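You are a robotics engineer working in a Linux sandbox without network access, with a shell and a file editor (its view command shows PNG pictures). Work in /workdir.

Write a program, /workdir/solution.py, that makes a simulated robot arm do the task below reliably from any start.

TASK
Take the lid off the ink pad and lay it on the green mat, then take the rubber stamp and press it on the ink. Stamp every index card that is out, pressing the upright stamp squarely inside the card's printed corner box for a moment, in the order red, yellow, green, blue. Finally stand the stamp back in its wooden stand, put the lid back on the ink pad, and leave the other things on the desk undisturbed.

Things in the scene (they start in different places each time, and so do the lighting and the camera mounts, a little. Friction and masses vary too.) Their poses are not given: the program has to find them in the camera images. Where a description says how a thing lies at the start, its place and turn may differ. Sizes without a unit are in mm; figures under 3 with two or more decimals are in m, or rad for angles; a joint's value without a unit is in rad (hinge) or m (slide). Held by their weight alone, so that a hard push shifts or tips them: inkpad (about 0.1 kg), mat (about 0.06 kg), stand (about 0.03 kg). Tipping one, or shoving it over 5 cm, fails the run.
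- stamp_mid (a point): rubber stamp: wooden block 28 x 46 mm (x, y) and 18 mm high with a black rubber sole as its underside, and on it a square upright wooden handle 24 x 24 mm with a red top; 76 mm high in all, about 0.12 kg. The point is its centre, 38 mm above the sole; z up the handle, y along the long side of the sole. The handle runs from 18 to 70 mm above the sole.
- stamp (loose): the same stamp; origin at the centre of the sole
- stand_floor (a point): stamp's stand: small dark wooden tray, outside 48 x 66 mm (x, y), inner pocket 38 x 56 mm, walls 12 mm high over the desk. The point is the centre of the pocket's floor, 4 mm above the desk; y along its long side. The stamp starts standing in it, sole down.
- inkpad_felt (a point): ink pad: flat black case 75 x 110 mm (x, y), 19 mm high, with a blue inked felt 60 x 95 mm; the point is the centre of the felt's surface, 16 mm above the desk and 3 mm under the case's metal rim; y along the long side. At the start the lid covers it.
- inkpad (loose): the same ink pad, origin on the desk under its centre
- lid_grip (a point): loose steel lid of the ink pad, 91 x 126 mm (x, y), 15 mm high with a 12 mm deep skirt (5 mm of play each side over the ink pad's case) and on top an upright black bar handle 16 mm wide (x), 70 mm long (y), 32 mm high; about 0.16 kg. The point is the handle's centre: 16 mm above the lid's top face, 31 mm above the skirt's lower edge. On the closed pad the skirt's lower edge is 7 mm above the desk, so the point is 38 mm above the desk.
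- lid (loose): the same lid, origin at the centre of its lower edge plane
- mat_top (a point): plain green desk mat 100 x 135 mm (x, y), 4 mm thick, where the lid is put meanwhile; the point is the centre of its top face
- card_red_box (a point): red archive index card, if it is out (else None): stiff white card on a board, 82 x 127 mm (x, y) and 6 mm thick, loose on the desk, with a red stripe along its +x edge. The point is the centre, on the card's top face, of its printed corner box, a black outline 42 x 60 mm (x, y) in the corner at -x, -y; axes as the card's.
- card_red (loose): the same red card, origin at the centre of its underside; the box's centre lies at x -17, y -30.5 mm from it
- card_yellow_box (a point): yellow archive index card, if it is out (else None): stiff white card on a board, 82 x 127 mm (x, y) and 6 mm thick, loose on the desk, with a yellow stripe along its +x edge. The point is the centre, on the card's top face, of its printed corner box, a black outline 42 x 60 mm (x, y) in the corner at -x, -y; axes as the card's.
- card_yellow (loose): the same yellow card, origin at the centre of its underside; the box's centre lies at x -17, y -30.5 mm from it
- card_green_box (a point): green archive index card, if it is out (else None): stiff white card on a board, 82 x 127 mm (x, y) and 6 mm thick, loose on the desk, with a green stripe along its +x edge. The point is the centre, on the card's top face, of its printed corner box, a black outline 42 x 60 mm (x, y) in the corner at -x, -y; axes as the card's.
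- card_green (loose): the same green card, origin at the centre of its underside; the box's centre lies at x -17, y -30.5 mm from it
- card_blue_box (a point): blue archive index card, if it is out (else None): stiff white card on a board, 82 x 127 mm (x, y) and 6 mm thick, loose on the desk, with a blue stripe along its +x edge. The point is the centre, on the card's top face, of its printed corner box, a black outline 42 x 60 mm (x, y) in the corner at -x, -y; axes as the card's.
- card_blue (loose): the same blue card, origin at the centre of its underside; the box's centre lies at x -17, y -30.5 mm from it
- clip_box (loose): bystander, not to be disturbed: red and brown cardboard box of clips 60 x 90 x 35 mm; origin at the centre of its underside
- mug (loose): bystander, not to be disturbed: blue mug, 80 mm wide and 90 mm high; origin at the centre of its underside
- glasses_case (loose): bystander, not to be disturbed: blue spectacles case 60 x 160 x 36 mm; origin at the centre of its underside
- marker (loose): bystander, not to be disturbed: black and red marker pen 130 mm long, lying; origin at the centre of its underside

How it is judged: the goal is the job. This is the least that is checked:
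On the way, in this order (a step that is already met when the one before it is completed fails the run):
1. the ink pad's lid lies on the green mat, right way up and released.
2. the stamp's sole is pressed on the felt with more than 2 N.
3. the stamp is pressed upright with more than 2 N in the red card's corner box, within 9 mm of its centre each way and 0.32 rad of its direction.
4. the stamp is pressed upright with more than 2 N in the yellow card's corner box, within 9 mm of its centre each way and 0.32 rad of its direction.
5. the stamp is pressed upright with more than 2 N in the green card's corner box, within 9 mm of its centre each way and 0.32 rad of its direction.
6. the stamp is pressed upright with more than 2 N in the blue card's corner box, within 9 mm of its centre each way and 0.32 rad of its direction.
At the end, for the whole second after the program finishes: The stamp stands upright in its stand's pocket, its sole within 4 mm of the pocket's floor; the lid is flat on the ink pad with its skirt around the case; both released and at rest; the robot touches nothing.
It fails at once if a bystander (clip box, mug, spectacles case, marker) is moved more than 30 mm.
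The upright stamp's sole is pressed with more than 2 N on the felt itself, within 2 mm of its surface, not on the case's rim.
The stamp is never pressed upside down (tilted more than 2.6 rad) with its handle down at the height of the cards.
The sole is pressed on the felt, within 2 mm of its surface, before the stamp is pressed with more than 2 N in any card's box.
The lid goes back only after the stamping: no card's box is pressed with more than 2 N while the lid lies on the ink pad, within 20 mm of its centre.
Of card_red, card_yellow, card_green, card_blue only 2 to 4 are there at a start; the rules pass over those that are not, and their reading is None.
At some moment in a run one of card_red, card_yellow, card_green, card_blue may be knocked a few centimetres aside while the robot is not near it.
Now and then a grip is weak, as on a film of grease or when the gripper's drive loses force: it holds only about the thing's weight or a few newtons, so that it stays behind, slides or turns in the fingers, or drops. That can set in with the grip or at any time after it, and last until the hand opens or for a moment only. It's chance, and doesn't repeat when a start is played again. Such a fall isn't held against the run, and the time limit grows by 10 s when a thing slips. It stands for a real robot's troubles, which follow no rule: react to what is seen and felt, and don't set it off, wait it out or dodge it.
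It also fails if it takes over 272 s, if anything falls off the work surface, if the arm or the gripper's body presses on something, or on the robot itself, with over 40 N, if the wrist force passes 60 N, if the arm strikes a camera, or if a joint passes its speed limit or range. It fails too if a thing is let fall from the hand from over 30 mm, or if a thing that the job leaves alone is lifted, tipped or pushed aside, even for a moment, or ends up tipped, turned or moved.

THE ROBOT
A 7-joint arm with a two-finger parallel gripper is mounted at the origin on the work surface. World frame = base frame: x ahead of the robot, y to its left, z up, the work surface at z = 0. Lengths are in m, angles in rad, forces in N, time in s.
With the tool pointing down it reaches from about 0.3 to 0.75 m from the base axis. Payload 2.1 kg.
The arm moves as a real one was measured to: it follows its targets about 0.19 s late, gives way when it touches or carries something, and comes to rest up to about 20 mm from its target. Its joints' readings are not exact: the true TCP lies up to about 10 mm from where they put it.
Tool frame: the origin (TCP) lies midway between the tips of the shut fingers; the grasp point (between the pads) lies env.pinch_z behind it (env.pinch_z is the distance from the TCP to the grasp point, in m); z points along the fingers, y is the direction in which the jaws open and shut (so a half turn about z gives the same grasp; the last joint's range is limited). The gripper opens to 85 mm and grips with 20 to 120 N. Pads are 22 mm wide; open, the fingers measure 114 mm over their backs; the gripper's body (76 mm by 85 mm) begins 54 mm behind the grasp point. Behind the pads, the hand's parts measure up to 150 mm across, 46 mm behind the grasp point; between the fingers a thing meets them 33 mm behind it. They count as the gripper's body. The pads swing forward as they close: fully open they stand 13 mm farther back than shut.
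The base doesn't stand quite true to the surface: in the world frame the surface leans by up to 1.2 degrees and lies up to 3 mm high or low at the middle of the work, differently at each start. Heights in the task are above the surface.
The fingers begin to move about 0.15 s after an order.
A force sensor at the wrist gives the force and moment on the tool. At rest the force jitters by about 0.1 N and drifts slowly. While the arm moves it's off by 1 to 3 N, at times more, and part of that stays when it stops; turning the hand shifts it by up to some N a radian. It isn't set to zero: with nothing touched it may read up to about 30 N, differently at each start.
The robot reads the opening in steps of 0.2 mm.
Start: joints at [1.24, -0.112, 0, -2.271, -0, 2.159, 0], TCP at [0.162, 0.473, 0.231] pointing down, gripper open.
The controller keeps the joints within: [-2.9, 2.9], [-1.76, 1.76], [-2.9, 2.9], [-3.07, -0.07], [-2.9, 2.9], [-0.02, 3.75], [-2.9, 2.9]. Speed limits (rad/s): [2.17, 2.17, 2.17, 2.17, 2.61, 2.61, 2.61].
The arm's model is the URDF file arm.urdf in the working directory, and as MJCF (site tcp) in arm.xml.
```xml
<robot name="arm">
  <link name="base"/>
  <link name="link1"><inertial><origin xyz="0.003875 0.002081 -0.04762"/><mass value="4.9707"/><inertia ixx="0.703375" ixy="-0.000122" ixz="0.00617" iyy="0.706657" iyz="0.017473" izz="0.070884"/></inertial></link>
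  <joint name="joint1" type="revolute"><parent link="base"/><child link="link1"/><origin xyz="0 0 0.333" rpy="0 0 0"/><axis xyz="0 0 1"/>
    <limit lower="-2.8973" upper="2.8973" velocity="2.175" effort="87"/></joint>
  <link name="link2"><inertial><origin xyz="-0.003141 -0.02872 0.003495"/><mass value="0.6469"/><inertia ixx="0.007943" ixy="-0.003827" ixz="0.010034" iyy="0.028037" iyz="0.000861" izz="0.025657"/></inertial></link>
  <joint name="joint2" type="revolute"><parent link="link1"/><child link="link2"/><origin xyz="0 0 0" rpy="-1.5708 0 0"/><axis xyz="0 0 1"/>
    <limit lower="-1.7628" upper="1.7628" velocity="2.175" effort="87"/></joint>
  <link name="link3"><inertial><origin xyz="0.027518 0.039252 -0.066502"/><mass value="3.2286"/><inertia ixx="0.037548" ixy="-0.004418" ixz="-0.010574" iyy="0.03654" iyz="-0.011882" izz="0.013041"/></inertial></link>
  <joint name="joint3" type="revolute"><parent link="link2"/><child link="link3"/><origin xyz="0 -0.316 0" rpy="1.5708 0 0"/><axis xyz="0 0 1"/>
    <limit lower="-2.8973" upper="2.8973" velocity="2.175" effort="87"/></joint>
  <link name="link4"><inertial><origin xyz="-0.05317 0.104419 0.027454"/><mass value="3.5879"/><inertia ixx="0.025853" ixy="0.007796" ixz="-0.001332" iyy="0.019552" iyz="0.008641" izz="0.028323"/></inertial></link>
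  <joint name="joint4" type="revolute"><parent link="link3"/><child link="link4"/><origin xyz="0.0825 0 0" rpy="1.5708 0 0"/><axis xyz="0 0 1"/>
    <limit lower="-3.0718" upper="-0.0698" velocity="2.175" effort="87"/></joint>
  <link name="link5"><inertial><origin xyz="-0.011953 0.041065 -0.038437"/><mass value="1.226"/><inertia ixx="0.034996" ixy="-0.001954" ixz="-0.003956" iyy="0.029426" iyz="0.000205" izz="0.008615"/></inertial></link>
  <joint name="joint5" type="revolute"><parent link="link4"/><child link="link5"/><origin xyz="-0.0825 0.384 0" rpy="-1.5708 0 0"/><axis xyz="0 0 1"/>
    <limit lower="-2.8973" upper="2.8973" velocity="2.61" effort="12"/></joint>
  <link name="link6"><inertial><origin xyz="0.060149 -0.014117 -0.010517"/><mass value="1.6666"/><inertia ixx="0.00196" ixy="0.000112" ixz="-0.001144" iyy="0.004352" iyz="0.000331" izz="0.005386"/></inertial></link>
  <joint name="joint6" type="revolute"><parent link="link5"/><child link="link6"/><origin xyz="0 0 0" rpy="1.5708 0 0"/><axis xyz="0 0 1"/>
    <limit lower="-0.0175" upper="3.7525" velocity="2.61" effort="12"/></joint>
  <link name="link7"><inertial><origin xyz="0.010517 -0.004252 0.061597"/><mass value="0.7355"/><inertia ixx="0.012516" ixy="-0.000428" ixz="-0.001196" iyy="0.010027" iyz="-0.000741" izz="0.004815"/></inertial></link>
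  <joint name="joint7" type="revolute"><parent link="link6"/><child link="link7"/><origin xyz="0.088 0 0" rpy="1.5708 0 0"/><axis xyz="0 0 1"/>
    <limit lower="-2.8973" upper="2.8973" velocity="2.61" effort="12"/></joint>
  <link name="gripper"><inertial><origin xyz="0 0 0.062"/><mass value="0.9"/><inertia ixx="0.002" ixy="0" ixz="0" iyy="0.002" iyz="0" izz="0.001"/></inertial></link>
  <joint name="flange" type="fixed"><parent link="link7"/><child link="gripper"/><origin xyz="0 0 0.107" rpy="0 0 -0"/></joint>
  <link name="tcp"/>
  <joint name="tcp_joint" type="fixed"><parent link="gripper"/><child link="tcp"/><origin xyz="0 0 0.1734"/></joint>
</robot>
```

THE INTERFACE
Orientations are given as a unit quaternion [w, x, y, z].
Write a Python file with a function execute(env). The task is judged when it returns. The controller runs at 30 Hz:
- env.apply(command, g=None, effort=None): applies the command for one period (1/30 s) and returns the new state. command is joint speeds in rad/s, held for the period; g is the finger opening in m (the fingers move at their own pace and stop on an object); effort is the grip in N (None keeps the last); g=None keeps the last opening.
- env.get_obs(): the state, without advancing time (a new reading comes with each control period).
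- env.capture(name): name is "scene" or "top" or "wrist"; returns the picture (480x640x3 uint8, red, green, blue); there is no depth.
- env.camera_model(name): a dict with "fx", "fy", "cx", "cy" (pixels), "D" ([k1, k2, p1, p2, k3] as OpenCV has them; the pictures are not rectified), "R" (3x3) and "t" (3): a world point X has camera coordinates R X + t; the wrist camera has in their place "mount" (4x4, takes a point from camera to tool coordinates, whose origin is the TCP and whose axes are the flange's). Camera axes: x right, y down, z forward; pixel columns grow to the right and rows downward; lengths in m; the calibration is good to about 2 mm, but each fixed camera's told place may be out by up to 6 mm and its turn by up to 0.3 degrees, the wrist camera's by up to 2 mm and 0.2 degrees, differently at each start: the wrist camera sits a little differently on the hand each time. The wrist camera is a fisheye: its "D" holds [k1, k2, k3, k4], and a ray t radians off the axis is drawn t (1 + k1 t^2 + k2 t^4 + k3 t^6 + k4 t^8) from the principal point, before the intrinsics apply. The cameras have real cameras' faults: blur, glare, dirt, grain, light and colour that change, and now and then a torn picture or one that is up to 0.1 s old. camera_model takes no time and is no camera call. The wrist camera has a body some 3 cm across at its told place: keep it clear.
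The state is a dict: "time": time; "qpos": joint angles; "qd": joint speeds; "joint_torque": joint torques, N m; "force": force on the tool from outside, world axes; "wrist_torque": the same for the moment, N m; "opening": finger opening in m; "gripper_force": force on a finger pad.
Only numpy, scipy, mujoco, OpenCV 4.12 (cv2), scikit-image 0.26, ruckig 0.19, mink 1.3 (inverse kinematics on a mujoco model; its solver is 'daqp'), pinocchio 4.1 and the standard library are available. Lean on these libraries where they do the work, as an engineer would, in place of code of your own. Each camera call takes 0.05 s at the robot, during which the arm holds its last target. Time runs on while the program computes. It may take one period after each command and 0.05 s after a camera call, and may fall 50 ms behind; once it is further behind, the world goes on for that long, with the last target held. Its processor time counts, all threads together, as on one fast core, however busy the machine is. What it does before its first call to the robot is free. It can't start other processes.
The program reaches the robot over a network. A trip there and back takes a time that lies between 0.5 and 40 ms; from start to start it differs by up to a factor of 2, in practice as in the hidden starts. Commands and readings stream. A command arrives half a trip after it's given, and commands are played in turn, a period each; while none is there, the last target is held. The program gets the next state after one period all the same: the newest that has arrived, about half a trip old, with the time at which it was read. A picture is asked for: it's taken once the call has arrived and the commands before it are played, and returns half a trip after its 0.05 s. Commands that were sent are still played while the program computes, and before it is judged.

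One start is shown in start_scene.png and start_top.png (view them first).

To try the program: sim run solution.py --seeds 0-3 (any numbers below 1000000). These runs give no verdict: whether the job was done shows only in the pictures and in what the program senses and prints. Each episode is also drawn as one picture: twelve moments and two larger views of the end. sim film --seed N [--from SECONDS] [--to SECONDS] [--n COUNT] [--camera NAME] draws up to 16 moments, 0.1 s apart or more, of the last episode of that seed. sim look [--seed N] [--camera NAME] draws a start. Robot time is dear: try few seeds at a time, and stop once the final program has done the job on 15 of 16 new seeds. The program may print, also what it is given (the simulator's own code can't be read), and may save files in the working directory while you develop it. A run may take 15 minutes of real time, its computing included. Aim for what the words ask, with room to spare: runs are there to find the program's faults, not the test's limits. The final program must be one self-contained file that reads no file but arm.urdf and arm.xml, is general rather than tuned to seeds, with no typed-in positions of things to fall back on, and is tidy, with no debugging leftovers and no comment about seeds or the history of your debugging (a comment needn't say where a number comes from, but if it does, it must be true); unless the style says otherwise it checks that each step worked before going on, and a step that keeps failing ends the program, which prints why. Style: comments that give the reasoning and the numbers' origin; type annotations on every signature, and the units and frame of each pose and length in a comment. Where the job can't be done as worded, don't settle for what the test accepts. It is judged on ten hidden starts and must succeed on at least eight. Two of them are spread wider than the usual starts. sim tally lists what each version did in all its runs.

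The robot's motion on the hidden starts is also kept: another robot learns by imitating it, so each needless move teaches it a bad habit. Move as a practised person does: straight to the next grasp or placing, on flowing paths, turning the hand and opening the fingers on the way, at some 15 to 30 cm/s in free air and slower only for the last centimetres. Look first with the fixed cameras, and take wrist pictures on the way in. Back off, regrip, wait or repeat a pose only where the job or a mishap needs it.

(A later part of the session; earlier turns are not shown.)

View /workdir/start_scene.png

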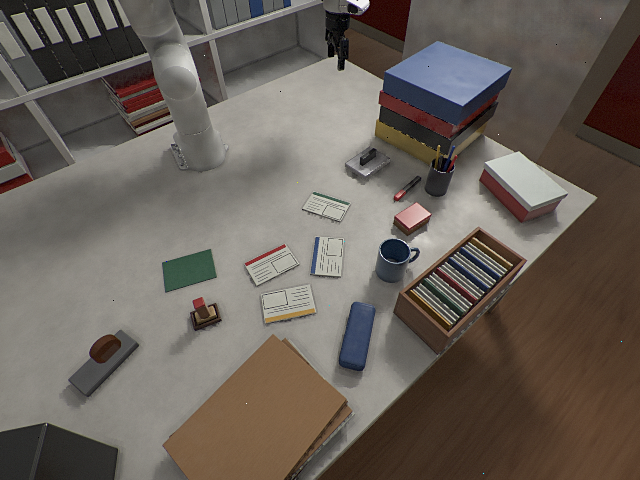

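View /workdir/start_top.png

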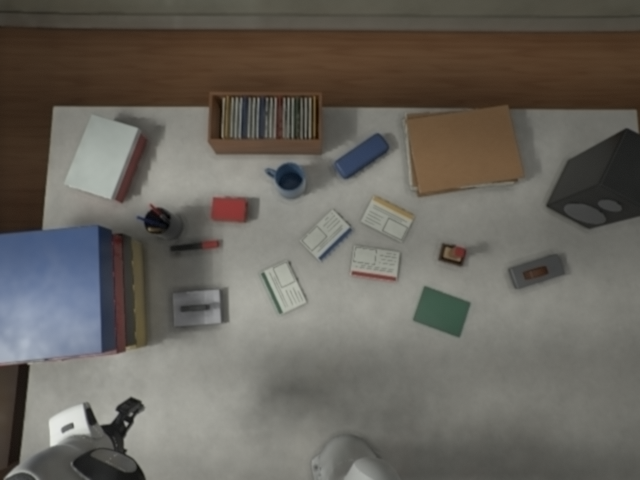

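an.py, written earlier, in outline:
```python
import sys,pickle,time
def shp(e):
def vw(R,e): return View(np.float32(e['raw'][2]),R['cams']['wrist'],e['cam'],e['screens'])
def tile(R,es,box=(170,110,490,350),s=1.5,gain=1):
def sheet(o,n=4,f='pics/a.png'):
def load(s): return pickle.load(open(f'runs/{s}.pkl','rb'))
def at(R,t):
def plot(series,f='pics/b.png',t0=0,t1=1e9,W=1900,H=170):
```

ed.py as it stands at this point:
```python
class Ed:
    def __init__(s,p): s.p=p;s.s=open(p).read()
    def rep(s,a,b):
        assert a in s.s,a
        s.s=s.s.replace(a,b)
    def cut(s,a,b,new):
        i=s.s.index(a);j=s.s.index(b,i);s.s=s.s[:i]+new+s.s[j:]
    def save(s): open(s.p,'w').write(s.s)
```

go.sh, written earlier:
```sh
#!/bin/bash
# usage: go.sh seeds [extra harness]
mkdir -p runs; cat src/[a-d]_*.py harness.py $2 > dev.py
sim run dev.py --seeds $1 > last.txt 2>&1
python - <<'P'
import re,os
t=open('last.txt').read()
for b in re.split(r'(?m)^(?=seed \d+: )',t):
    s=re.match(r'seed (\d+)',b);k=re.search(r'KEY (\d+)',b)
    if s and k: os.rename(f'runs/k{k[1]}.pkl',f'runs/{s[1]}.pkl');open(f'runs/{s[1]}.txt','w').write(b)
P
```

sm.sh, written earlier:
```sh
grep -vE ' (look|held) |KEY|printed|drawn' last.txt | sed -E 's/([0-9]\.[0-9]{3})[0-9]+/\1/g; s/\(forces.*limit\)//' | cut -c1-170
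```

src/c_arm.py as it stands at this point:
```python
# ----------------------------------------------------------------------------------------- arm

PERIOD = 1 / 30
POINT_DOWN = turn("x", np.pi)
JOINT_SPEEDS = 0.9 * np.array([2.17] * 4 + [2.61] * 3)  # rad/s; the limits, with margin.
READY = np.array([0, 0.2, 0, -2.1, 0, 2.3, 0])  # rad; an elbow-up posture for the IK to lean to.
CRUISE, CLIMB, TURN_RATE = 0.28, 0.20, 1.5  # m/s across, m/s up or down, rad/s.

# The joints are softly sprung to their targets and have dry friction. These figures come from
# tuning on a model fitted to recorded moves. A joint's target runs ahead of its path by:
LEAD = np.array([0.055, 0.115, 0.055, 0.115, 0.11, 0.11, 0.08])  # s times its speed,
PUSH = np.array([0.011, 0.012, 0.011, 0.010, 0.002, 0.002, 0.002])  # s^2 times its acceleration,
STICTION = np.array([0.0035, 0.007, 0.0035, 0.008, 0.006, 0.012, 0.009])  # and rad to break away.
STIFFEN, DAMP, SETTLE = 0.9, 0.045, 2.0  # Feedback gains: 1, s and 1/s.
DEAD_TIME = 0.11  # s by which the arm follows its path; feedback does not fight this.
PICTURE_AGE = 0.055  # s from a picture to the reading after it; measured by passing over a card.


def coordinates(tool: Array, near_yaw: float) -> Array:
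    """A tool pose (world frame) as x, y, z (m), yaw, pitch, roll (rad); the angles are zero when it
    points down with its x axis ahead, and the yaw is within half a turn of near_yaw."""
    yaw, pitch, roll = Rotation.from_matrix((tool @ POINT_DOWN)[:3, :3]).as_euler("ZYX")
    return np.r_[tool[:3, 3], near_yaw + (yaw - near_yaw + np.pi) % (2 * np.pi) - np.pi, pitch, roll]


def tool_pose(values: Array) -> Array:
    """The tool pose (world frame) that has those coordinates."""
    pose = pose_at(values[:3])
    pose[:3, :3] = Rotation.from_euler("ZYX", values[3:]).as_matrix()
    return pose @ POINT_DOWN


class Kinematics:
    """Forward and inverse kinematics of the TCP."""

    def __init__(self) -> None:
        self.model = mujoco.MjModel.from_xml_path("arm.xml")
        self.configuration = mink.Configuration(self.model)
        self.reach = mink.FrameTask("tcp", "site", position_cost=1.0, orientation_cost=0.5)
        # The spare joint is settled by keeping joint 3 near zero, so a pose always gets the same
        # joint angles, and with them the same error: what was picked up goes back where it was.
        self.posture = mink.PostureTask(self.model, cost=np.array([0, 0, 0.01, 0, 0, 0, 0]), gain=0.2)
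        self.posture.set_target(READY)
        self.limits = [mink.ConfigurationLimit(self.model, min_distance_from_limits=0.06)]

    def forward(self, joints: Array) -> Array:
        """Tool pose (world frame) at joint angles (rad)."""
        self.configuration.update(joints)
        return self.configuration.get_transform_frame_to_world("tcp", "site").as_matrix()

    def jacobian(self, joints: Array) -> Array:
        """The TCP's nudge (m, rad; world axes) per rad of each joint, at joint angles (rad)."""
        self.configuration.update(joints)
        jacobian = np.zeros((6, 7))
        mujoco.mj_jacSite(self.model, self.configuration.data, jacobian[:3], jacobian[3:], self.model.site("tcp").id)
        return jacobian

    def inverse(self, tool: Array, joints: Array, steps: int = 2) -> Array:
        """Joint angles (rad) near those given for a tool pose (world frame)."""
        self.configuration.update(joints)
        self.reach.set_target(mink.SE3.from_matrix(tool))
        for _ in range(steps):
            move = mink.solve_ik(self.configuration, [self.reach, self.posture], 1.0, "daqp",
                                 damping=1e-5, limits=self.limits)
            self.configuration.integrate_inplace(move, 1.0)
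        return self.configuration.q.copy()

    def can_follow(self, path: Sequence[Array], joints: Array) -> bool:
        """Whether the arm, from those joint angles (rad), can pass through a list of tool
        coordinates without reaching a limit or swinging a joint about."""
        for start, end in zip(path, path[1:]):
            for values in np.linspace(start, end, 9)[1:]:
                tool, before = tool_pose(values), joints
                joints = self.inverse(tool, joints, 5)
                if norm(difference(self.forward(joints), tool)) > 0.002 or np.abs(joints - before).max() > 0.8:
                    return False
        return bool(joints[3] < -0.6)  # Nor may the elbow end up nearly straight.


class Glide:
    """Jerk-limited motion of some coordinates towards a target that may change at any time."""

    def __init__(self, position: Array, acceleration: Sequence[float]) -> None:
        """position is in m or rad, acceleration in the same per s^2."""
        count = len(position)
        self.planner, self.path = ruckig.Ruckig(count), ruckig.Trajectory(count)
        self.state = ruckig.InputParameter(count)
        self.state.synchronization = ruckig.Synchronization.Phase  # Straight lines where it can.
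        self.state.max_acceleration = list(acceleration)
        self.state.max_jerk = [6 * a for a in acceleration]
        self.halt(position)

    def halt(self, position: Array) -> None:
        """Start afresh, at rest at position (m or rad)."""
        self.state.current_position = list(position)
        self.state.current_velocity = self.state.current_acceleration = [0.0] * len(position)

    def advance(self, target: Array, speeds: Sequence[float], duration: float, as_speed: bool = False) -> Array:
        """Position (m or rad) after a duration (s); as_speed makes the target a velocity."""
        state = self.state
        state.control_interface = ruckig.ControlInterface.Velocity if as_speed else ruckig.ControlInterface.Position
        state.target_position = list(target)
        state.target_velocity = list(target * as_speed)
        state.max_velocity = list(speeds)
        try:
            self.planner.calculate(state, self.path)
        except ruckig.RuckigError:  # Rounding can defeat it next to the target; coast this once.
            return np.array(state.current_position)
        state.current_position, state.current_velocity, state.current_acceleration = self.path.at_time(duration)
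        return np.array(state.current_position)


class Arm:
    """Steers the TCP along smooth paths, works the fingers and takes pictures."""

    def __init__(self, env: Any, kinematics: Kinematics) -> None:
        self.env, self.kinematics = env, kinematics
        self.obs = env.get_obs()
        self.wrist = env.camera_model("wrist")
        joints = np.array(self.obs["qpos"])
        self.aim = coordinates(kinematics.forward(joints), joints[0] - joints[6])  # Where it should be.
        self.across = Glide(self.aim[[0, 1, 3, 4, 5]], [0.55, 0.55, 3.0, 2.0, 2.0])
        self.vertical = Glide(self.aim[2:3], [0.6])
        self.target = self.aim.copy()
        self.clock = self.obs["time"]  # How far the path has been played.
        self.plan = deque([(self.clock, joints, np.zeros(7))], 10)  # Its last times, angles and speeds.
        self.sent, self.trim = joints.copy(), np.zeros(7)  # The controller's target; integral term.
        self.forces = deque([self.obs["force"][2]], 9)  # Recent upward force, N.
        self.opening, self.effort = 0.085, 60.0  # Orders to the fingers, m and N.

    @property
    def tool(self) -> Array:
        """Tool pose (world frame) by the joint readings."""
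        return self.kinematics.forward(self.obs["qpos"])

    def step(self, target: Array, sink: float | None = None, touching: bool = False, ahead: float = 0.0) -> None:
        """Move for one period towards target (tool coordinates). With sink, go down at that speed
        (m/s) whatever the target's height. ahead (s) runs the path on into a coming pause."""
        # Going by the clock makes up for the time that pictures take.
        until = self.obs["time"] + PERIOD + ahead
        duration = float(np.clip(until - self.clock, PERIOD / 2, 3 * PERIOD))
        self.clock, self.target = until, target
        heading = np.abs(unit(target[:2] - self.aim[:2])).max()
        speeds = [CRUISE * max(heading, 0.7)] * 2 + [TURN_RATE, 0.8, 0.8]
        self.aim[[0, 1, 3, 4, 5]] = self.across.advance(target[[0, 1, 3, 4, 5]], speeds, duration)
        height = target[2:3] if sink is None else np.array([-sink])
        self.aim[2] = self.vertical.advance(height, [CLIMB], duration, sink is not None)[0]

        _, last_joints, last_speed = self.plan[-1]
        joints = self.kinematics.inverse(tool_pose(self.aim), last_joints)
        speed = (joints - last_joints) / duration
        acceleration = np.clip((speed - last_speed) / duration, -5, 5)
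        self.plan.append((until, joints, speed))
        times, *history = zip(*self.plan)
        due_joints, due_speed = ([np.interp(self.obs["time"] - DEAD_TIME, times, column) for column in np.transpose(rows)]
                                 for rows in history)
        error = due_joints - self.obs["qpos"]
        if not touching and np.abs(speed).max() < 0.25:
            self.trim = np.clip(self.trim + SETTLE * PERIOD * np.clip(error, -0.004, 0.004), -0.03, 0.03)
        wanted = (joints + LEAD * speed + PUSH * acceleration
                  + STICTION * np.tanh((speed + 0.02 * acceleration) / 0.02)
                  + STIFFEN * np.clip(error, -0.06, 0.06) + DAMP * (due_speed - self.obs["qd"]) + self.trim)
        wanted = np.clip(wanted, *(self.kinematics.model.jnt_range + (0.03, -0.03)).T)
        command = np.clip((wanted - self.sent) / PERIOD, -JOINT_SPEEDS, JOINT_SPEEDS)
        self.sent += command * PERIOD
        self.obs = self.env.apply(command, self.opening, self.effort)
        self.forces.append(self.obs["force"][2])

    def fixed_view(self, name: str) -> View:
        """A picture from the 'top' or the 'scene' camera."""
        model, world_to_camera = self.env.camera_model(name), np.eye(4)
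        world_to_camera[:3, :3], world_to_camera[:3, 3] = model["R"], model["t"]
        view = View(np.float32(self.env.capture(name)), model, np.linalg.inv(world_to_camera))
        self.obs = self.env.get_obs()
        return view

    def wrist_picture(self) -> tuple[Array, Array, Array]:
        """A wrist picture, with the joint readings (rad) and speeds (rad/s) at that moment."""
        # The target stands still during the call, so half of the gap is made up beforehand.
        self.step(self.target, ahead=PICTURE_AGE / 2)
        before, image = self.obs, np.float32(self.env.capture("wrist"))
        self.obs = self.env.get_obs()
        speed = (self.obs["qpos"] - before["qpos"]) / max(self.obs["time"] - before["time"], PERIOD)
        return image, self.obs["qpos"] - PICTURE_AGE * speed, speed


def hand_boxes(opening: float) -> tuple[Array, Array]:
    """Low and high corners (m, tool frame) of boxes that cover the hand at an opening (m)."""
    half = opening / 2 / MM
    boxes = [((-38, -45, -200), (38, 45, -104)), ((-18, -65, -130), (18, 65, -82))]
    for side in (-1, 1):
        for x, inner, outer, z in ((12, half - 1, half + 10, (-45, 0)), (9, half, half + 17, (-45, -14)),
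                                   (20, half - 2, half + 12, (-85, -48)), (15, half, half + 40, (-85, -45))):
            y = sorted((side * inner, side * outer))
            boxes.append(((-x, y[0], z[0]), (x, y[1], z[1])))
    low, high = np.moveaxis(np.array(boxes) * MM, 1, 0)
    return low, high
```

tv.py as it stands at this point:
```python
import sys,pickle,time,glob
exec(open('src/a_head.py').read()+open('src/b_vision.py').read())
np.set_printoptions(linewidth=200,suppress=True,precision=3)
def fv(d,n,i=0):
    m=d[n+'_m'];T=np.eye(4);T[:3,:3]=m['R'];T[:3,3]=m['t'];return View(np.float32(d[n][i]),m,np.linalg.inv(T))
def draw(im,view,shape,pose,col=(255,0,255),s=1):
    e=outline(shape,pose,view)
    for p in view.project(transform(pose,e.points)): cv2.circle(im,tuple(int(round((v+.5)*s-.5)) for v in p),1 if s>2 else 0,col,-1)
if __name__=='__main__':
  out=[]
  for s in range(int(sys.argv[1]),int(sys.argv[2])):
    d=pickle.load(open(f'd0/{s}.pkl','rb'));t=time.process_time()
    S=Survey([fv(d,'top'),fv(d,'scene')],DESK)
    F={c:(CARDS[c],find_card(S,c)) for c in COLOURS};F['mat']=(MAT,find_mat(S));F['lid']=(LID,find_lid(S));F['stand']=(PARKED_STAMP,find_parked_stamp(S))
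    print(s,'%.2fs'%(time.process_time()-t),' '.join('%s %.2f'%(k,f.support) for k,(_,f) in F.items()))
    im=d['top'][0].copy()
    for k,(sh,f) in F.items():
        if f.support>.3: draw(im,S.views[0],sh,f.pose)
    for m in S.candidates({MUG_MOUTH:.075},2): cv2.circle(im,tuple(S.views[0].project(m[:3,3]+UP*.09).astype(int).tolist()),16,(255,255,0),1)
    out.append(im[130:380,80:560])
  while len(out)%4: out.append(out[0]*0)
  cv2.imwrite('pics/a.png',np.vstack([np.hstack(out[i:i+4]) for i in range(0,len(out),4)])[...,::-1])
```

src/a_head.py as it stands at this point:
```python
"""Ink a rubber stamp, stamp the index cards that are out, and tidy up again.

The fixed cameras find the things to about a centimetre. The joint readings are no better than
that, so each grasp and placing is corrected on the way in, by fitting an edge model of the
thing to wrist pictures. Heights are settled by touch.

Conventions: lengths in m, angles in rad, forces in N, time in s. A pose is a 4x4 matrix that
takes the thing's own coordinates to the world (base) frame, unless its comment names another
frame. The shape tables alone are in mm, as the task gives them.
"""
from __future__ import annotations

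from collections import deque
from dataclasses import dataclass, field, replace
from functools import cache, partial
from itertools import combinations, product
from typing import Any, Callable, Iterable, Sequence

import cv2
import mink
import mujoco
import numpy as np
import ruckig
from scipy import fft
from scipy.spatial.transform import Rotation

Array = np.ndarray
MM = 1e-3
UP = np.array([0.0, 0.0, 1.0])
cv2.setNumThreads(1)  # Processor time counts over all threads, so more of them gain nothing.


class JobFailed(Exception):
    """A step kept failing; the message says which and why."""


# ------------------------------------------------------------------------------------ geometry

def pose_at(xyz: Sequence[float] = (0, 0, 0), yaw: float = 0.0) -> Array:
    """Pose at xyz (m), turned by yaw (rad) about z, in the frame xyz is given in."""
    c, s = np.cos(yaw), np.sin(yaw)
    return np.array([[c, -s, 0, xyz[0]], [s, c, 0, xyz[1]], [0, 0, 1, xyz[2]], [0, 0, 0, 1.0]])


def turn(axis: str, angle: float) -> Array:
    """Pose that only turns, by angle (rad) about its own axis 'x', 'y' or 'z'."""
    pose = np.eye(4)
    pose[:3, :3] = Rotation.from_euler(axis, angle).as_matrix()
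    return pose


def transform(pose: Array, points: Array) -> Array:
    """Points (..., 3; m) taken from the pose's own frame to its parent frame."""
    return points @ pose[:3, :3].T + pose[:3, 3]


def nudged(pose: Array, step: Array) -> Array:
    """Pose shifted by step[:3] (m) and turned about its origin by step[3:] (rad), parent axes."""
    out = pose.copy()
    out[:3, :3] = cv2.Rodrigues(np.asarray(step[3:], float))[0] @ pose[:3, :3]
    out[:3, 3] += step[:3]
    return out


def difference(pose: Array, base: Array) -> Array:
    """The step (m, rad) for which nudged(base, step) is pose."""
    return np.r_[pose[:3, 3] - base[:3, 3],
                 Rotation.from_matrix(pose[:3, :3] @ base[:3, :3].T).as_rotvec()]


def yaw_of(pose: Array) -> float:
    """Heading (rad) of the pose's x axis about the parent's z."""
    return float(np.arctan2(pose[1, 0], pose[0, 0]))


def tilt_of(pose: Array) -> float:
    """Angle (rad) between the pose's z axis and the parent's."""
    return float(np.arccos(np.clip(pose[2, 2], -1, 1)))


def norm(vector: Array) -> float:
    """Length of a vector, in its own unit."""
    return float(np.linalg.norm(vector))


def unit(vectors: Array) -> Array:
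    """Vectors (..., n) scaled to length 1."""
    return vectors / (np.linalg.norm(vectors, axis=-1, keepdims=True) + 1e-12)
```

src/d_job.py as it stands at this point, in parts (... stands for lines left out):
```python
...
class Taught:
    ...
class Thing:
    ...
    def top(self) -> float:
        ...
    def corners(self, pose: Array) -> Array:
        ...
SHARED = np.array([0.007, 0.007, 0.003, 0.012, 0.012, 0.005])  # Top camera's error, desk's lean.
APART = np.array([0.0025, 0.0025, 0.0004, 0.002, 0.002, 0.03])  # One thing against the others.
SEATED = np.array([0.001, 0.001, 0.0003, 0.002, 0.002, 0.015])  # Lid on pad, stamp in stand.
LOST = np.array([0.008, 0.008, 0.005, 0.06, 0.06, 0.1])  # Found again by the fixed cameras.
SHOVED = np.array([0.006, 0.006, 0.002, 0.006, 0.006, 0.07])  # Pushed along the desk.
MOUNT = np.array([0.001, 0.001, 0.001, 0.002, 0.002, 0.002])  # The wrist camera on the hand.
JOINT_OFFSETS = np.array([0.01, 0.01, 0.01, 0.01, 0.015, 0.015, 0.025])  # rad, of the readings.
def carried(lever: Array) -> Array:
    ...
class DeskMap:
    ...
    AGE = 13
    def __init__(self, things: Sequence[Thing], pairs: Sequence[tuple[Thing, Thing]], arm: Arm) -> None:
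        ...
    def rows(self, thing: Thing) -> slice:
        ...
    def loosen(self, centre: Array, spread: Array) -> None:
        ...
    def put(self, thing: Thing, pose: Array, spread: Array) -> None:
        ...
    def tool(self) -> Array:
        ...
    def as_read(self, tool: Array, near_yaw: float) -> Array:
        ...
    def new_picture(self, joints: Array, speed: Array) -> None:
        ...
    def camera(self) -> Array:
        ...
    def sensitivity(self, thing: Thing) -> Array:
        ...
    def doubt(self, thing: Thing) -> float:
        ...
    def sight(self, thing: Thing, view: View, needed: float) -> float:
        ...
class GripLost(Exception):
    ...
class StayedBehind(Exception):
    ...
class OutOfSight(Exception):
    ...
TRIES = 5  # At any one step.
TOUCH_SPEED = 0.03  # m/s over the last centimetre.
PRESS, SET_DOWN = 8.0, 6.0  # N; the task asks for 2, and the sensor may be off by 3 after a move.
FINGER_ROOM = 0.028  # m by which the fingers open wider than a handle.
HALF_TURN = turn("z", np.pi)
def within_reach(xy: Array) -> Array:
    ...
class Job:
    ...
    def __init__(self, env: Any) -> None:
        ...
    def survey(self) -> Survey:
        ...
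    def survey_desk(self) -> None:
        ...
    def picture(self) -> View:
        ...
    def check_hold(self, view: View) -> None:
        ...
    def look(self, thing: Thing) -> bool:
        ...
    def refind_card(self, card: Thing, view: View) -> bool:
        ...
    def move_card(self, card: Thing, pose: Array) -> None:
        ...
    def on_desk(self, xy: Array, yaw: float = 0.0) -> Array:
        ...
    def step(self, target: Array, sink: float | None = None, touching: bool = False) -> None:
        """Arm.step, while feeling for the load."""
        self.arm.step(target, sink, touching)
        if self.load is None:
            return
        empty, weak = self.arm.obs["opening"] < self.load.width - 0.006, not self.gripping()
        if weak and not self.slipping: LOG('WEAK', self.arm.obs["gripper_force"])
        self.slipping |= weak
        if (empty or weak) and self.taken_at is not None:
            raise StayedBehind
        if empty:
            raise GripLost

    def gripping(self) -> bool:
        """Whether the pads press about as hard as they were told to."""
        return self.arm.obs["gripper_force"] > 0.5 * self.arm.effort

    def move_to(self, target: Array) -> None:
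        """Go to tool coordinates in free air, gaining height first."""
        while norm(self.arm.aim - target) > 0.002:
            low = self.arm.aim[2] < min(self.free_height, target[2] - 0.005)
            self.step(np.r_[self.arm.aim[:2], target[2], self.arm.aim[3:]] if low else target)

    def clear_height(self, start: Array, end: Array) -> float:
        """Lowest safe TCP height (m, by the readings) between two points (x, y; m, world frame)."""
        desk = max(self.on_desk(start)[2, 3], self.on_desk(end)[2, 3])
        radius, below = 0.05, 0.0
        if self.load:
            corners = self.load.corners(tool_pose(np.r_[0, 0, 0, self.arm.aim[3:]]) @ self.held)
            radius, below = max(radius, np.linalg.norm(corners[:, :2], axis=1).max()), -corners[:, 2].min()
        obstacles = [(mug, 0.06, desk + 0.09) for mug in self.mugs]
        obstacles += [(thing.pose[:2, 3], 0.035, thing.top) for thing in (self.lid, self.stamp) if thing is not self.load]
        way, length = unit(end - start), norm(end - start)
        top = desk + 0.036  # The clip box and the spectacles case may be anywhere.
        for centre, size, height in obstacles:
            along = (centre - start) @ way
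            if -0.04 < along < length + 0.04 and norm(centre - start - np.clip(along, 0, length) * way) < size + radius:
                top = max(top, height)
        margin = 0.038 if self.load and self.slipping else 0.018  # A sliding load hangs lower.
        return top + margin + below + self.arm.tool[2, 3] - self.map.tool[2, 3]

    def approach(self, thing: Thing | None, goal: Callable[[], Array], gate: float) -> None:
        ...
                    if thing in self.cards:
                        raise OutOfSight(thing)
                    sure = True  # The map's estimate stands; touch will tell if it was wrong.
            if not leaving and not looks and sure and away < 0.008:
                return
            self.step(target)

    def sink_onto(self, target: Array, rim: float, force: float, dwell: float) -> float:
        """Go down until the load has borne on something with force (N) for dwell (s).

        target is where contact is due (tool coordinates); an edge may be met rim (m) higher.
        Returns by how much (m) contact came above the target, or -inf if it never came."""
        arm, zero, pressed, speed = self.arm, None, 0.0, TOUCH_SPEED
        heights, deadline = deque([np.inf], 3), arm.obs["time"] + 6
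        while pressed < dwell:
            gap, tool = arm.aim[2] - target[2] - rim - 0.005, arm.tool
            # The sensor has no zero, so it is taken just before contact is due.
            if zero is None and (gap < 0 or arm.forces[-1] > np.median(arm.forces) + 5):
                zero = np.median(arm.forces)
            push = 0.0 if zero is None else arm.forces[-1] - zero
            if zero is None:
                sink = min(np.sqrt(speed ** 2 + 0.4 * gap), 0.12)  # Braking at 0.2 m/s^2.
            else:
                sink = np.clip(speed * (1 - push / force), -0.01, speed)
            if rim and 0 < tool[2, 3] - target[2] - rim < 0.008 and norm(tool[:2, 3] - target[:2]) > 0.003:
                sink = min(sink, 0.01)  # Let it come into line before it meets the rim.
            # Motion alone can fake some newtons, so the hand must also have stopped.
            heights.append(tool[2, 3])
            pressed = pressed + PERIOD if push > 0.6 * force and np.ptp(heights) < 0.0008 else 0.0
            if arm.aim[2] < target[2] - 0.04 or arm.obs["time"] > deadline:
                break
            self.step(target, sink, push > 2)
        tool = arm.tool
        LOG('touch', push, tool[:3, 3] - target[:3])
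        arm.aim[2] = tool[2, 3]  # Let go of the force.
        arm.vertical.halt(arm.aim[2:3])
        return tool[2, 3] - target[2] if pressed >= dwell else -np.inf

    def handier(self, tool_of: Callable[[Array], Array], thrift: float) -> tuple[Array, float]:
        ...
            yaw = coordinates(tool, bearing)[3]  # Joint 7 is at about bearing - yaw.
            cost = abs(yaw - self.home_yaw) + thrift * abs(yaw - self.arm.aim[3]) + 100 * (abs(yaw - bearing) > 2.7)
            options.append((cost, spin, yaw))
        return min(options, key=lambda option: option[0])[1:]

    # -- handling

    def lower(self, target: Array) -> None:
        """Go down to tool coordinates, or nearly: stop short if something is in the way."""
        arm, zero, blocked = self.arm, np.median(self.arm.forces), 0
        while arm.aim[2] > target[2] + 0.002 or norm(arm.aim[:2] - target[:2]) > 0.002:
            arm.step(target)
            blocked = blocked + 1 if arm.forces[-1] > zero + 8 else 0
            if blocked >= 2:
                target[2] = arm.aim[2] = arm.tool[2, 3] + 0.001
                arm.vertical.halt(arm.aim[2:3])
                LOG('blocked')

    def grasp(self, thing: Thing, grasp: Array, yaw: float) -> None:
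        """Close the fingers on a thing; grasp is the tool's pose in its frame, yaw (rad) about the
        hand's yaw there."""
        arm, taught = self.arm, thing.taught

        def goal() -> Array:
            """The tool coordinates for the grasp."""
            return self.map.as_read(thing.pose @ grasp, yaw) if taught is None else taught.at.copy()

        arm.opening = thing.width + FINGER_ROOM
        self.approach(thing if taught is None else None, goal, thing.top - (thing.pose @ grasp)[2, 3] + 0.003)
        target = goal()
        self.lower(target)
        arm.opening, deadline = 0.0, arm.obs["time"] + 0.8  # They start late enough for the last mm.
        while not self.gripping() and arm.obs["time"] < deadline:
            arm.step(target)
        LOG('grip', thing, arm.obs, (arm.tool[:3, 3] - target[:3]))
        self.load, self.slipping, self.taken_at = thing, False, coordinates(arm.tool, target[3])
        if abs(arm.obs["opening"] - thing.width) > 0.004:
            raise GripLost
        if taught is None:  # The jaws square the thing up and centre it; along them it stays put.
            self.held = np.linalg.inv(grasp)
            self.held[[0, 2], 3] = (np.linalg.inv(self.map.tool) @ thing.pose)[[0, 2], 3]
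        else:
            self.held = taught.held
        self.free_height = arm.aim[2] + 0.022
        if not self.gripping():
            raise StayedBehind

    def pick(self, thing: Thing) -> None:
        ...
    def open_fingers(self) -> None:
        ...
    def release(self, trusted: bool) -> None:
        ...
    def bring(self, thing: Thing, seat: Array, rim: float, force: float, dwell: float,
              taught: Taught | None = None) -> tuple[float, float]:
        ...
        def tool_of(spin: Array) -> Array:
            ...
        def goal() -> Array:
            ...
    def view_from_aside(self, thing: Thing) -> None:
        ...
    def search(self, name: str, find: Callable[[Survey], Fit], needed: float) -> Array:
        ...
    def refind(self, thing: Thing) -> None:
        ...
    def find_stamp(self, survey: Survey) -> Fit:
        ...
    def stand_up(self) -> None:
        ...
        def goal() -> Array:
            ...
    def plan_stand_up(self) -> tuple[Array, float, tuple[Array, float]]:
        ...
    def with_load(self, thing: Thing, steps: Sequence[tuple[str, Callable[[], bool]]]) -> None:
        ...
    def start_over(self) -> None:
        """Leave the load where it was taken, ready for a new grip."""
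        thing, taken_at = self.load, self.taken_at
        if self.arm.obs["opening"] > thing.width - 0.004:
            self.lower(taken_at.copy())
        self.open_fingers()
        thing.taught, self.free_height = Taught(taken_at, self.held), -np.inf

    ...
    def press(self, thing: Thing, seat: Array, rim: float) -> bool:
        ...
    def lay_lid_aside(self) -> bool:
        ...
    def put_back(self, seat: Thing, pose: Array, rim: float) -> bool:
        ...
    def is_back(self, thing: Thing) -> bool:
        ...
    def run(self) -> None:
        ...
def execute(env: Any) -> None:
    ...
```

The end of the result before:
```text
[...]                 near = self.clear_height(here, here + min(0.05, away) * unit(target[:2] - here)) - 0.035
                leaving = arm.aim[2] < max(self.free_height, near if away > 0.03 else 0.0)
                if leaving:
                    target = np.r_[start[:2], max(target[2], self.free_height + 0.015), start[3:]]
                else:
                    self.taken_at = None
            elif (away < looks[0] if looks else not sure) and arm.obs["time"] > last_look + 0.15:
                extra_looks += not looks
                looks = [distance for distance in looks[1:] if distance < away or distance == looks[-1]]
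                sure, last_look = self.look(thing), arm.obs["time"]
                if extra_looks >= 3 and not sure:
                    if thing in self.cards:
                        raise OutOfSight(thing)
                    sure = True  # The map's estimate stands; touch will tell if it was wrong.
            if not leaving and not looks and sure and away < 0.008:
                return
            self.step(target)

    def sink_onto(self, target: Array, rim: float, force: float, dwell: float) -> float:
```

```bash
cd /workdir; cat > fz.py <<'E'
from an import *
rs=np.random.RandomState(0);stuck=0;errs=0;worst=0
for n in range(1500):
    x=np.r_[rs.uniform(.3,.7),rs.uniform(-.4,.4),rs.uniform(0,2),rs.randn(2)*.02];G=Glide(x,[.55,.55,3,2,2])
    if hasattr(G,'planner'):
        class W:
            def __init__(s,p):s.p=p
            def calculate(s,*a):
                global errs,msg
                try: return s.p.calculate(*a)
                except ruckig.RuckigError as e: errs+=1;msg=str(e);raise
        G.planner=W(G.planner)
    for leg in range(3):
        tg=x+np.r_[rs.randn(2)*.15,rs.randn()*.5,rs.randn(2)*.02];mv=rs.rand()<.5
        for k in range(200):
            t=tg+(mv*np.r_[.02*(tg-x)[:2][::-1],0,0,0]);hd=np.abs(unit(t[:2]-x[:2])).max()
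            y=G.advance(t,[.28*max(hd,.7)]*2+[1.5,.8,.8],rs.choice([1/30,1/30,.061]));worst=max(worst,norm(y[:2]-x[:2]));x=y
            if norm(x-t)<1e-3 and (leg<2 or k>100): break
        else: stuck+=1;last=(x-t,G.state.current_velocity,G.state.current_acceleration)
print(stuck,errs,worst); 
if errs: print(msg[:900])
if stuck: print(last)
E
python fz.py
```

```text
4 1908 0.01717196174752515

[ruckig] error in step 2 in dof: 4 for t sync: 0.000000 input: 
inp.synchronization = Synchronization.Phase
inp.current_position = [0.8074212874605454, -0.3413704418361441, 0.5456190706768355, 0.02977419941476382, -0.09714223431664137]
inp.current_velocity = [2.088248350272784e-22, -6.054048382237495e-20, 5.516080869580508e-20, -2.685315125524412e-20, 1.867686695522273e-15]
inp.current_acceleration = [-1.734697006197205e-19, -1.908193176596528e-18, 4.784677360802729e-19, 0, -5.80910054831872e-14]
inp.target_position = [0.8074212874605453, -0.3413704418361443, 0.5456190706768358, 0.02977419941476382, -0.09714223431664146]
inp.target_velocity = [0, -0, 0, 0, -0]
inp.target_acceleration = [0, 0, 0, 0, 0]
inp.max_velocity = [0.196, 0.196, 1.5, 0.8, 0.8]
inp.max_acceleration = [0.55, 0.55, 3, 2, 2]
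inp.max_jerk = [3.3, 3.3, 18, 12, 12]
inp.max_position = [inf, inf, inf, inf, inf]
inp.min_pos
(array([-0.,  0.,  0.,  0., -0.]), [0.02082971545609475, -0.03981125436921939, -0.035595290366059865, -0.007702227582405522, 0.0048247846890715], [-0.012039624455527096, 0.5125956289677547, 0.0, 0.0, 0.0])
```

```bash
cd /workdir; python - <<'E'
from ed import Ed
e=Ed('src/c_arm.py')
e.rep("        self.state.synchronization = ruckig.Synchronization.Phase  # Straight lines where it can.\n","")
e.cut("        try:\n            self.planner.calculate","class Arm",'''        # Phase synchronisation gives straight lines, but rounding can defeat it near the target.
        for state.synchronization in (ruckig.Synchronization.Phase, ruckig.Synchronization.No):
            with suppress(ruckig.RuckigError):
                self.planner.calculate(state, self.path)
                state.current_position, state.current_velocity, state.current_acceleration = (
                    np.round(self.path.at_time(duration), 10).tolist())
                break
        else:
            self.halt(np.array(state.current_position) + duration * np.array(state.current_velocity))
        return np.array(state.current_position)


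''')
e.rep("touching: bool = False, ahead: float = 0.0) -> None:","touching: bool = False,\n             ahead: float = 0.0, climb: float = CLIMB) -> None:")
e.cut('        """Move for one period','        # Going by the clock','''        """Move for one period towards target (tool coordinates), at most at climb (m/s) vertically.

        With sink, go down at that speed (m/s) whatever the target's height. ahead (s) runs the
        path on into a coming pause."""
''')
e.rep("advance(height, [CLIMB],","advance(height, [climb],")
e.rep('''    def fixed_view''','''    def stop_at(self, height: float) -> None:
        """Break off vertical motion and hold that height (m, by the readings)."""
        shift = height - self.aim[2]
        self.aim[2] = self.target[2] = height
        self.vertical.halt(self.aim[2:3])
        # The path so far moves along, or the jump would be fed forward as a speed.
        time, joints, _ = self.plan[-1]
        self.plan.clear()
        self.plan.append((time, self.kinematics.inverse(tool_pose(self.aim), joints), np.zeros(7)))

    def fixed_view'''.replace("        shift = height - self.aim[2]\n","").replace("The path so far moves along, or","The path starts afresh, or"))
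e.rep("self.clock, self.target = until, target","self.clock, self.target = until, target.copy()")
e.save()
e=Ed('src/a_head.py');e.rep("from dataclasses","from contextlib import suppress\nfrom dataclasses");e.save()
e=Ed('src/d_job.py')
e.cut("    def clear_height","    def sink_onto",'''    def hurdles(self, start: Array, end: Array) -> list[tuple[float, float, float]]:
        """What the hand must clear between two points (x, y; m, world frame): the distances to go
        (m) between which it is over each, and the TCP height (m, by the readings) needed there."""
        desk = max(self.on_desk(start)[2, 3], self.on_desk(end)[2, 3])
        radius, lift = 0.05, 0.018 + self.arm.tool[2, 3] - self.map.tool[2, 3]  # Of the fingers; margin.
        if self.load:
            corners = self.load.corners(tool_pose(np.r_[0, 0, 0, self.arm.aim[3:]]) @ self.held)
            radius, lift = max(radius, np.linalg.norm(corners[:, :2], axis=1).max()), lift - corners[:, 2].min()
        obstacles = [(mug, 0.06, desk + 0.09) for mug in self.mugs]  # 60 mm takes in its handle.
        obstacles += [(thing.pose[:2, 3], 0.035, thing.top) for thing in (self.lid, self.stamp) if thing is not self.load]
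        way, length = unit(start - end), norm(end - start)
        hurdles = [(np.inf, -np.inf, desk + 0.036 + lift)]  # The clip box or the case may be anywhere.
        for centre, size, height in obstacles:
            to_go = (centre - end) @ way
            room = (size + radius) ** 2 - norm(centre - end - to_go * way) ** 2
            if room > 0 and max(-0.04, -np.sqrt(room)) < to_go < length + min(0.04, np.sqrt(room)):
                hurdles.append((to_go + np.sqrt(room), to_go - np.sqrt(room), height + lift))
        return hurdles

    def approach(self, thing: Thing | None, goal: Callable[[], Array], gate: float) -> None:
        """Rise, travel and come down over a goal in one arc, looking at the thing on the way in.

        goal gives the tool coordinates by the latest estimate. The TCP stays gate (m) above it
        until it is in line and the thing's pose is sure; the arm is left still sinking."""
        arm, start, deadline = self.arm, self.arm.aim.copy(), self.arm.obs["time"] + 15
        hurdles = self.hurdles(start[:2], goal()[:2])
        looks = [0.08, 0.012] if thing else []  # Distances to go (m) at which to take a picture.
        if thing and self.map.doubt(thing) > 0.004:
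            looks.insert(0, 0.18)
        sure, last_look, extra_looks, leaving, peak = thing is None, -np.inf, 0, True, start[2]
        while arm.obs["time"] < deadline:
            target = goal() + np.r_[0, 0, gate, 0, 0, 0]
            to_go = norm(target[:2] - arm.aim[:2])
            away = max(to_go, 0.1 * np.abs(target[3:] - arm.aim[3:]).max())  # A turn counts too.
            rise = self.free_height
            if away > 0.03:  # Hold the height over what lies ahead; from above it, glide down.
                ahead = [(begin, height) for begin, end, height in hurdles if to_go > end]
                cruise = max(target[2] + 0.015, *(height for _, height in ahead))
                cruise += 0.015 * (self.load is not None and not self.gripping())  # It may slide lower.
                peak = max(peak, min(cruise, arm.aim[2]))
                target[2] = max(cruise, min(peak, cruise + 0.45 * (away - 0.05)))
                # Sideways motion starts so gently that the hand gains 35 mm before it gets anywhere.
                rise = max(rise, *(height - 0.035 for begin, height in ahead if begin > to_go - 0.05))
            leaving = leaving and arm.aim[2] < rise
            if leaving:
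                self.step(np.r_[start[:2], max(target[2], rise + 0.015), start[3:]])
                continue
            self.taken_at = None
            if (away < looks[0] if looks else not sure) and arm.obs["time"] > last_look + 0.15:
                extra_looks += not looks
                looks = [distance for distance in looks[1:] if distance < away or distance == looks[-1]]
                sure, last_look = self.look(thing), arm.obs["time"]
                if extra_looks >= 2 and not sure:
                    if thing in self.cards:
                        raise OutOfSight(thing)
                    sure = True  # The map's estimate stands; touch will tell if it was wrong.
            if not looks and sure and away < 0.008:
                return
            self.step(target)
        raise JobFailed("the arm does not get to where it is sent")

''')
e.rep('''        arm.aim[2] = tool[2, 3]  # Let go of the force.
        arm.vertical.halt(arm.aim[2:3])
''','''        arm.stop_at(tool[2, 3])  # This lets go of the force.
''')
e.cut("    def lower(self","    def grasp",'''    def lower(self, target: Array, reach: float) -> None:
        """Go down to tool coordinates, gently over the last reach (m); if something is in the
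        way, stop short and raise the target to match. With a load, stop if it slips out."""
        arm, zero, blocked = self.arm, np.median(self.arm.forces), 0
        while arm.aim[2] > target[2] + 0.002 and blocked < 2 and not (self.load and self.empty()):
            arm.step(target, climb=min(np.sqrt(0.07 ** 2 + 0.5 * max(arm.aim[2] - target[2] - reach, 0)), CLIMB))
            blocked = blocked + 1 if arm.forces[-1] > zero + 8 else 0
        if arm.aim[2] > target[2] + 0.002 or blocked >= 2:
            target[2] = arm.tool[2, 3] + 0.001
            arm.stop_at(target[2])
            LOG('blocked')

''')
e.rep('''        self.approach(thing if taught is None else None, goal, thing.top - (thing.pose @ grasp)[2, 3] + 0.003)
        target = goal()
        self.lower(target)
''','''        reach = thing.top - (thing.pose @ grasp)[2, 3]  # How far the fingertips go down past its top.
        self.approach(thing if taught is None else None, goal, reach + 0.003)
        target = goal()
        self.lower(target, reach)
''')
e.rep('''empty, weak = self.arm.obs["opening"] < self.load.width - 0.006, not self.gripping()''','''empty, weak = self.empty(), not self.gripping()''')
e.rep('''    def gripping(self)''','''    def empty(self) -> bool:
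        """Whether the fingers have closed further than the load's handle would let them."""
        return self.arm.obs["opening"] < self.load.width - 0.004

    def gripping(self)''')
e.rep('''        if self.arm.obs["opening"] > thing.width - 0.004:
            self.lower(taken_at.copy())
''','''        self.arm.stop_at(self.arm.tool[2, 3])
        self.lower(taken_at.copy(), 0.05)
''')
e.rep('''        while norm(self.arm.aim - target) > 0.002:
''','''        deadline = self.arm.obs["time"] + 10
        while norm(self.arm.aim - target) > 0.002 and self.arm.obs["time"] < deadline:
''')
e.rep("self.free_height = arm.aim[2] + 0.022","self.free_height = arm.aim[2] + 0.022  # Clear of the stand's wall or the pad's case.")
e.save()
E
python fz.py | head -1
cat > x_drop.py <<'E'

# inject a drop: the fingers are forced open for a moment during a carry
DROPS=eval(open('drops.txt').read())
_ap=Rec.apply;_st=dict(on=None,n=0,arm=None)
_apch=Job.approach
def _approach(self,thing,goal,gate):
    if self.load is not None:
        _st['n']+=1
        if _st['n'] in DROPS: _st['arm']=_J[0].t+DROPS[_st['n']]
    return _apch(self,thing,goal,gate)
Job.approach=_approach
def _apply(s,c,g=None,effort=None):
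    if _st['arm'] and s.t>_st['arm']: _st['on']=s.t;_st['arm']=None;print('%.2f INJECT'%s.t)
    if _st['on'] and s.t<_st['on']+.16: g=.05
    return _ap(s,c,g,effort)
Rec.apply=_apply
E
python - <<'E'
s=open('x_drop.py').read().replace("eval(open('drops.txt').read())","{1:1.0,4:1.0}");open('x_d1.py','w').write(s)
E
./go.sh 3,7 x_d1.py; sh sm.sh
```

```text
0 0 0.017079999824466112
seed 3: ran (62.08 s, 2.23 s of it while the program computed)
  peaks : {'wrist_N': 9.48, 'joint_speed': 0.8}
    3.93 grip lid 0.014 59.625 [-0.6 -0.   1.3]
    4.97 INJECT
    5.13 WEAK 3.975
    Lost the lid at 5.5 s; looking for it.
    7.04 search lid 0.620 [0.17, 0.77] [566.6  42.8   7.5] [-21.9  12.2 999.7]
    9.18 grip lid 0.014 61.513 [-0.6  0.7  1.7]
    12.16 touch 3.978 [-0.2 -1.3  4.6]
    14.96 grip stamp 0.023 58.328 [0.4 0.5 2.1]
    18.63 touch 8.192 [ 0.1 -0.6 -2.6]
    19.67 INJECT
    19.85 WEAK 0.0
    Lost the stamp at 20.2 s; looking for it.
    21.84 search stamp 0.65 [0.0, 0.87] [644.1 -59.5  27.3] [-777.2 -604.2 -176.1]
    21.84 plan -0.959 1.0 2.0 [ 615.8  -81.7   13.1  670.  -787.8  -15.7] [ 491.1    4.9   35.5 2010.7  955.6  -16.9]
    25.45 grip stamp 0.024 53.147 [0.2 0.4 1.3]
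    30.82 touch 5.492 [-1.5 -0.2  3.1]
    35.01 grip stamp 0.024 56.348 [ 0.3 -0.7  1.8]
    37.22 touch 9.411 [0.5 0.6 3.3]
    37.27 TRUTH yellow card sup 0.81 0.34 xyz [1.1 0.5 3.3] yaw -0.000 tilt 0.010
    39.53 touch 8.143 [0.  0.7 1.1]
    39.59 TRUTH green card sup 0.88 0.33 xyz [ 1.  -2.  -0.3] yaw -0.009 tilt 0.009
    41.83 touch 5.472 [0.3 0.  9.8]
    Could not stand the stamp in its stand at 43.5 s; trying again.
    45.18 touch 4.851 [-0.5  0.6  9.3]
    46.75 search stamp 0.394 [0.41, 0.35] [ 468.3 -470.3   16.1] [ 469.3 -882.5  -30.8]
    51.00 search stamp 0.662 [0.75, 0.41] [ 665.7 -288.3    5.3] [  9.6  70.1 997.5]
    51.00 lie 0.081 [ -3.3 -15.6   7.1]
    55.84 grip lid 0.014 63.603 [ 0.4 -0.3  1.4]
    59.48 touch 4.478 [ 0.4 -0.1  6.7]
    60.58 lie 0.012 [ 2.1  0.4 10.6]
    DONE
seed 7: ran (62.83 s, 1.46 s of it while the program computed)
  peaks : {'wrist_N': 18.45, 'joint_speed': 0.82}
    5.08 grip lid 0.014 61.690 [-0.3 -0.4  1.3]
    6.12 INJECT
    6.28 WEAK 6.336
    Lost the lid at 6.7 s; looking for it.
    8.15 search lid 0.387 [0.41, 0.31] [767.3 146.4   7.2] [  2.3  11.  999.9]
    11.01 search lid 0.813 [0.81, 0.82] [ 448.  -178.9    6.3] [-10.9 -19.5 999.8]
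    14.97 grip lid 0.014 59.786 [-0.5 -0.9  0.8]
    15.23 WEAK 12.521
    The grip on the lid is weak at 15.2 s; gripping anew.
    15.80 grip lid 0.014 59.926 [-0.1  0.3 -2. ]
    18.82 touch 6.330 [0.  2.3 6.4]
    21.84 grip stamp 0.023 58.695 [-0.1  0.4  1.4]
    22.88 INJECT
    23.04 WEAK 0.0
    Lost the stamp at 23.4 s; looking for it.
    24.92 search stamp 0.598 [0.26, 0.71] [435.6 102.7  16.5] [ 933.8 -357.3  -19.1]
    27.92 search stamp 0.707 [0.48, 0.78] [435.  101.8  16. ] [ 939.  -343.1  -23.2]
    27.92 plan -0.959 1.0 2.0 [ 471.6   88.6   11.9 2799.2 -634.   -13.9] [ 438.    97.3   39.7 2218.4  956.9   -8.6]
    31.29 grip stamp 0.022 59.919 [ 1.9  0.5 -0.6]
    36.43 touch 9.823 [0.  0.9 1.4]
    40.22 grip stamp 0.023 58.676 [-0.2 -0.4  1.5]
    43.76 touch 8.789 [ 1.5  0.9 -3.8]
    45.56 refind 0.8 [-52.  -27.1  -2.3 -10.    0.7 -12.4]
    47.36 touch 16.256 [1.7 0.5 0.9]
    47.42 TRUTH red card sup 1.00 0.62 xyz [-2.3  0.  -0.2] yaw -0.012 tilt 0.004
    49.72 touch 8.264 [-0.2  1.7  1.8]
    49.77 TRUTH blue card sup 1.00 0.71 xyz [ 0.2 -1.   0.1] yaw -0.007 tilt 0.013
    52.77 touch 4.534 [ 1.1 -0.2  2.5]
    54.38 search stamp 0.933 [0.73, 1.0] [391.9 233.6   5.9] [  -1.5   -8.7 1000. ]
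    54.38 lie 0.000 [ 1.8 -1.2  4.2]
    56.35 grip lid 0.014 62.356 [ 1.1 -2.7  2.6]
    60.22 touch 5.053 [ 0.5 -0.1  2.1]
    61.33 lie 0.017 [-1.7 -1.2  6.3]
    DONE
2 run
```

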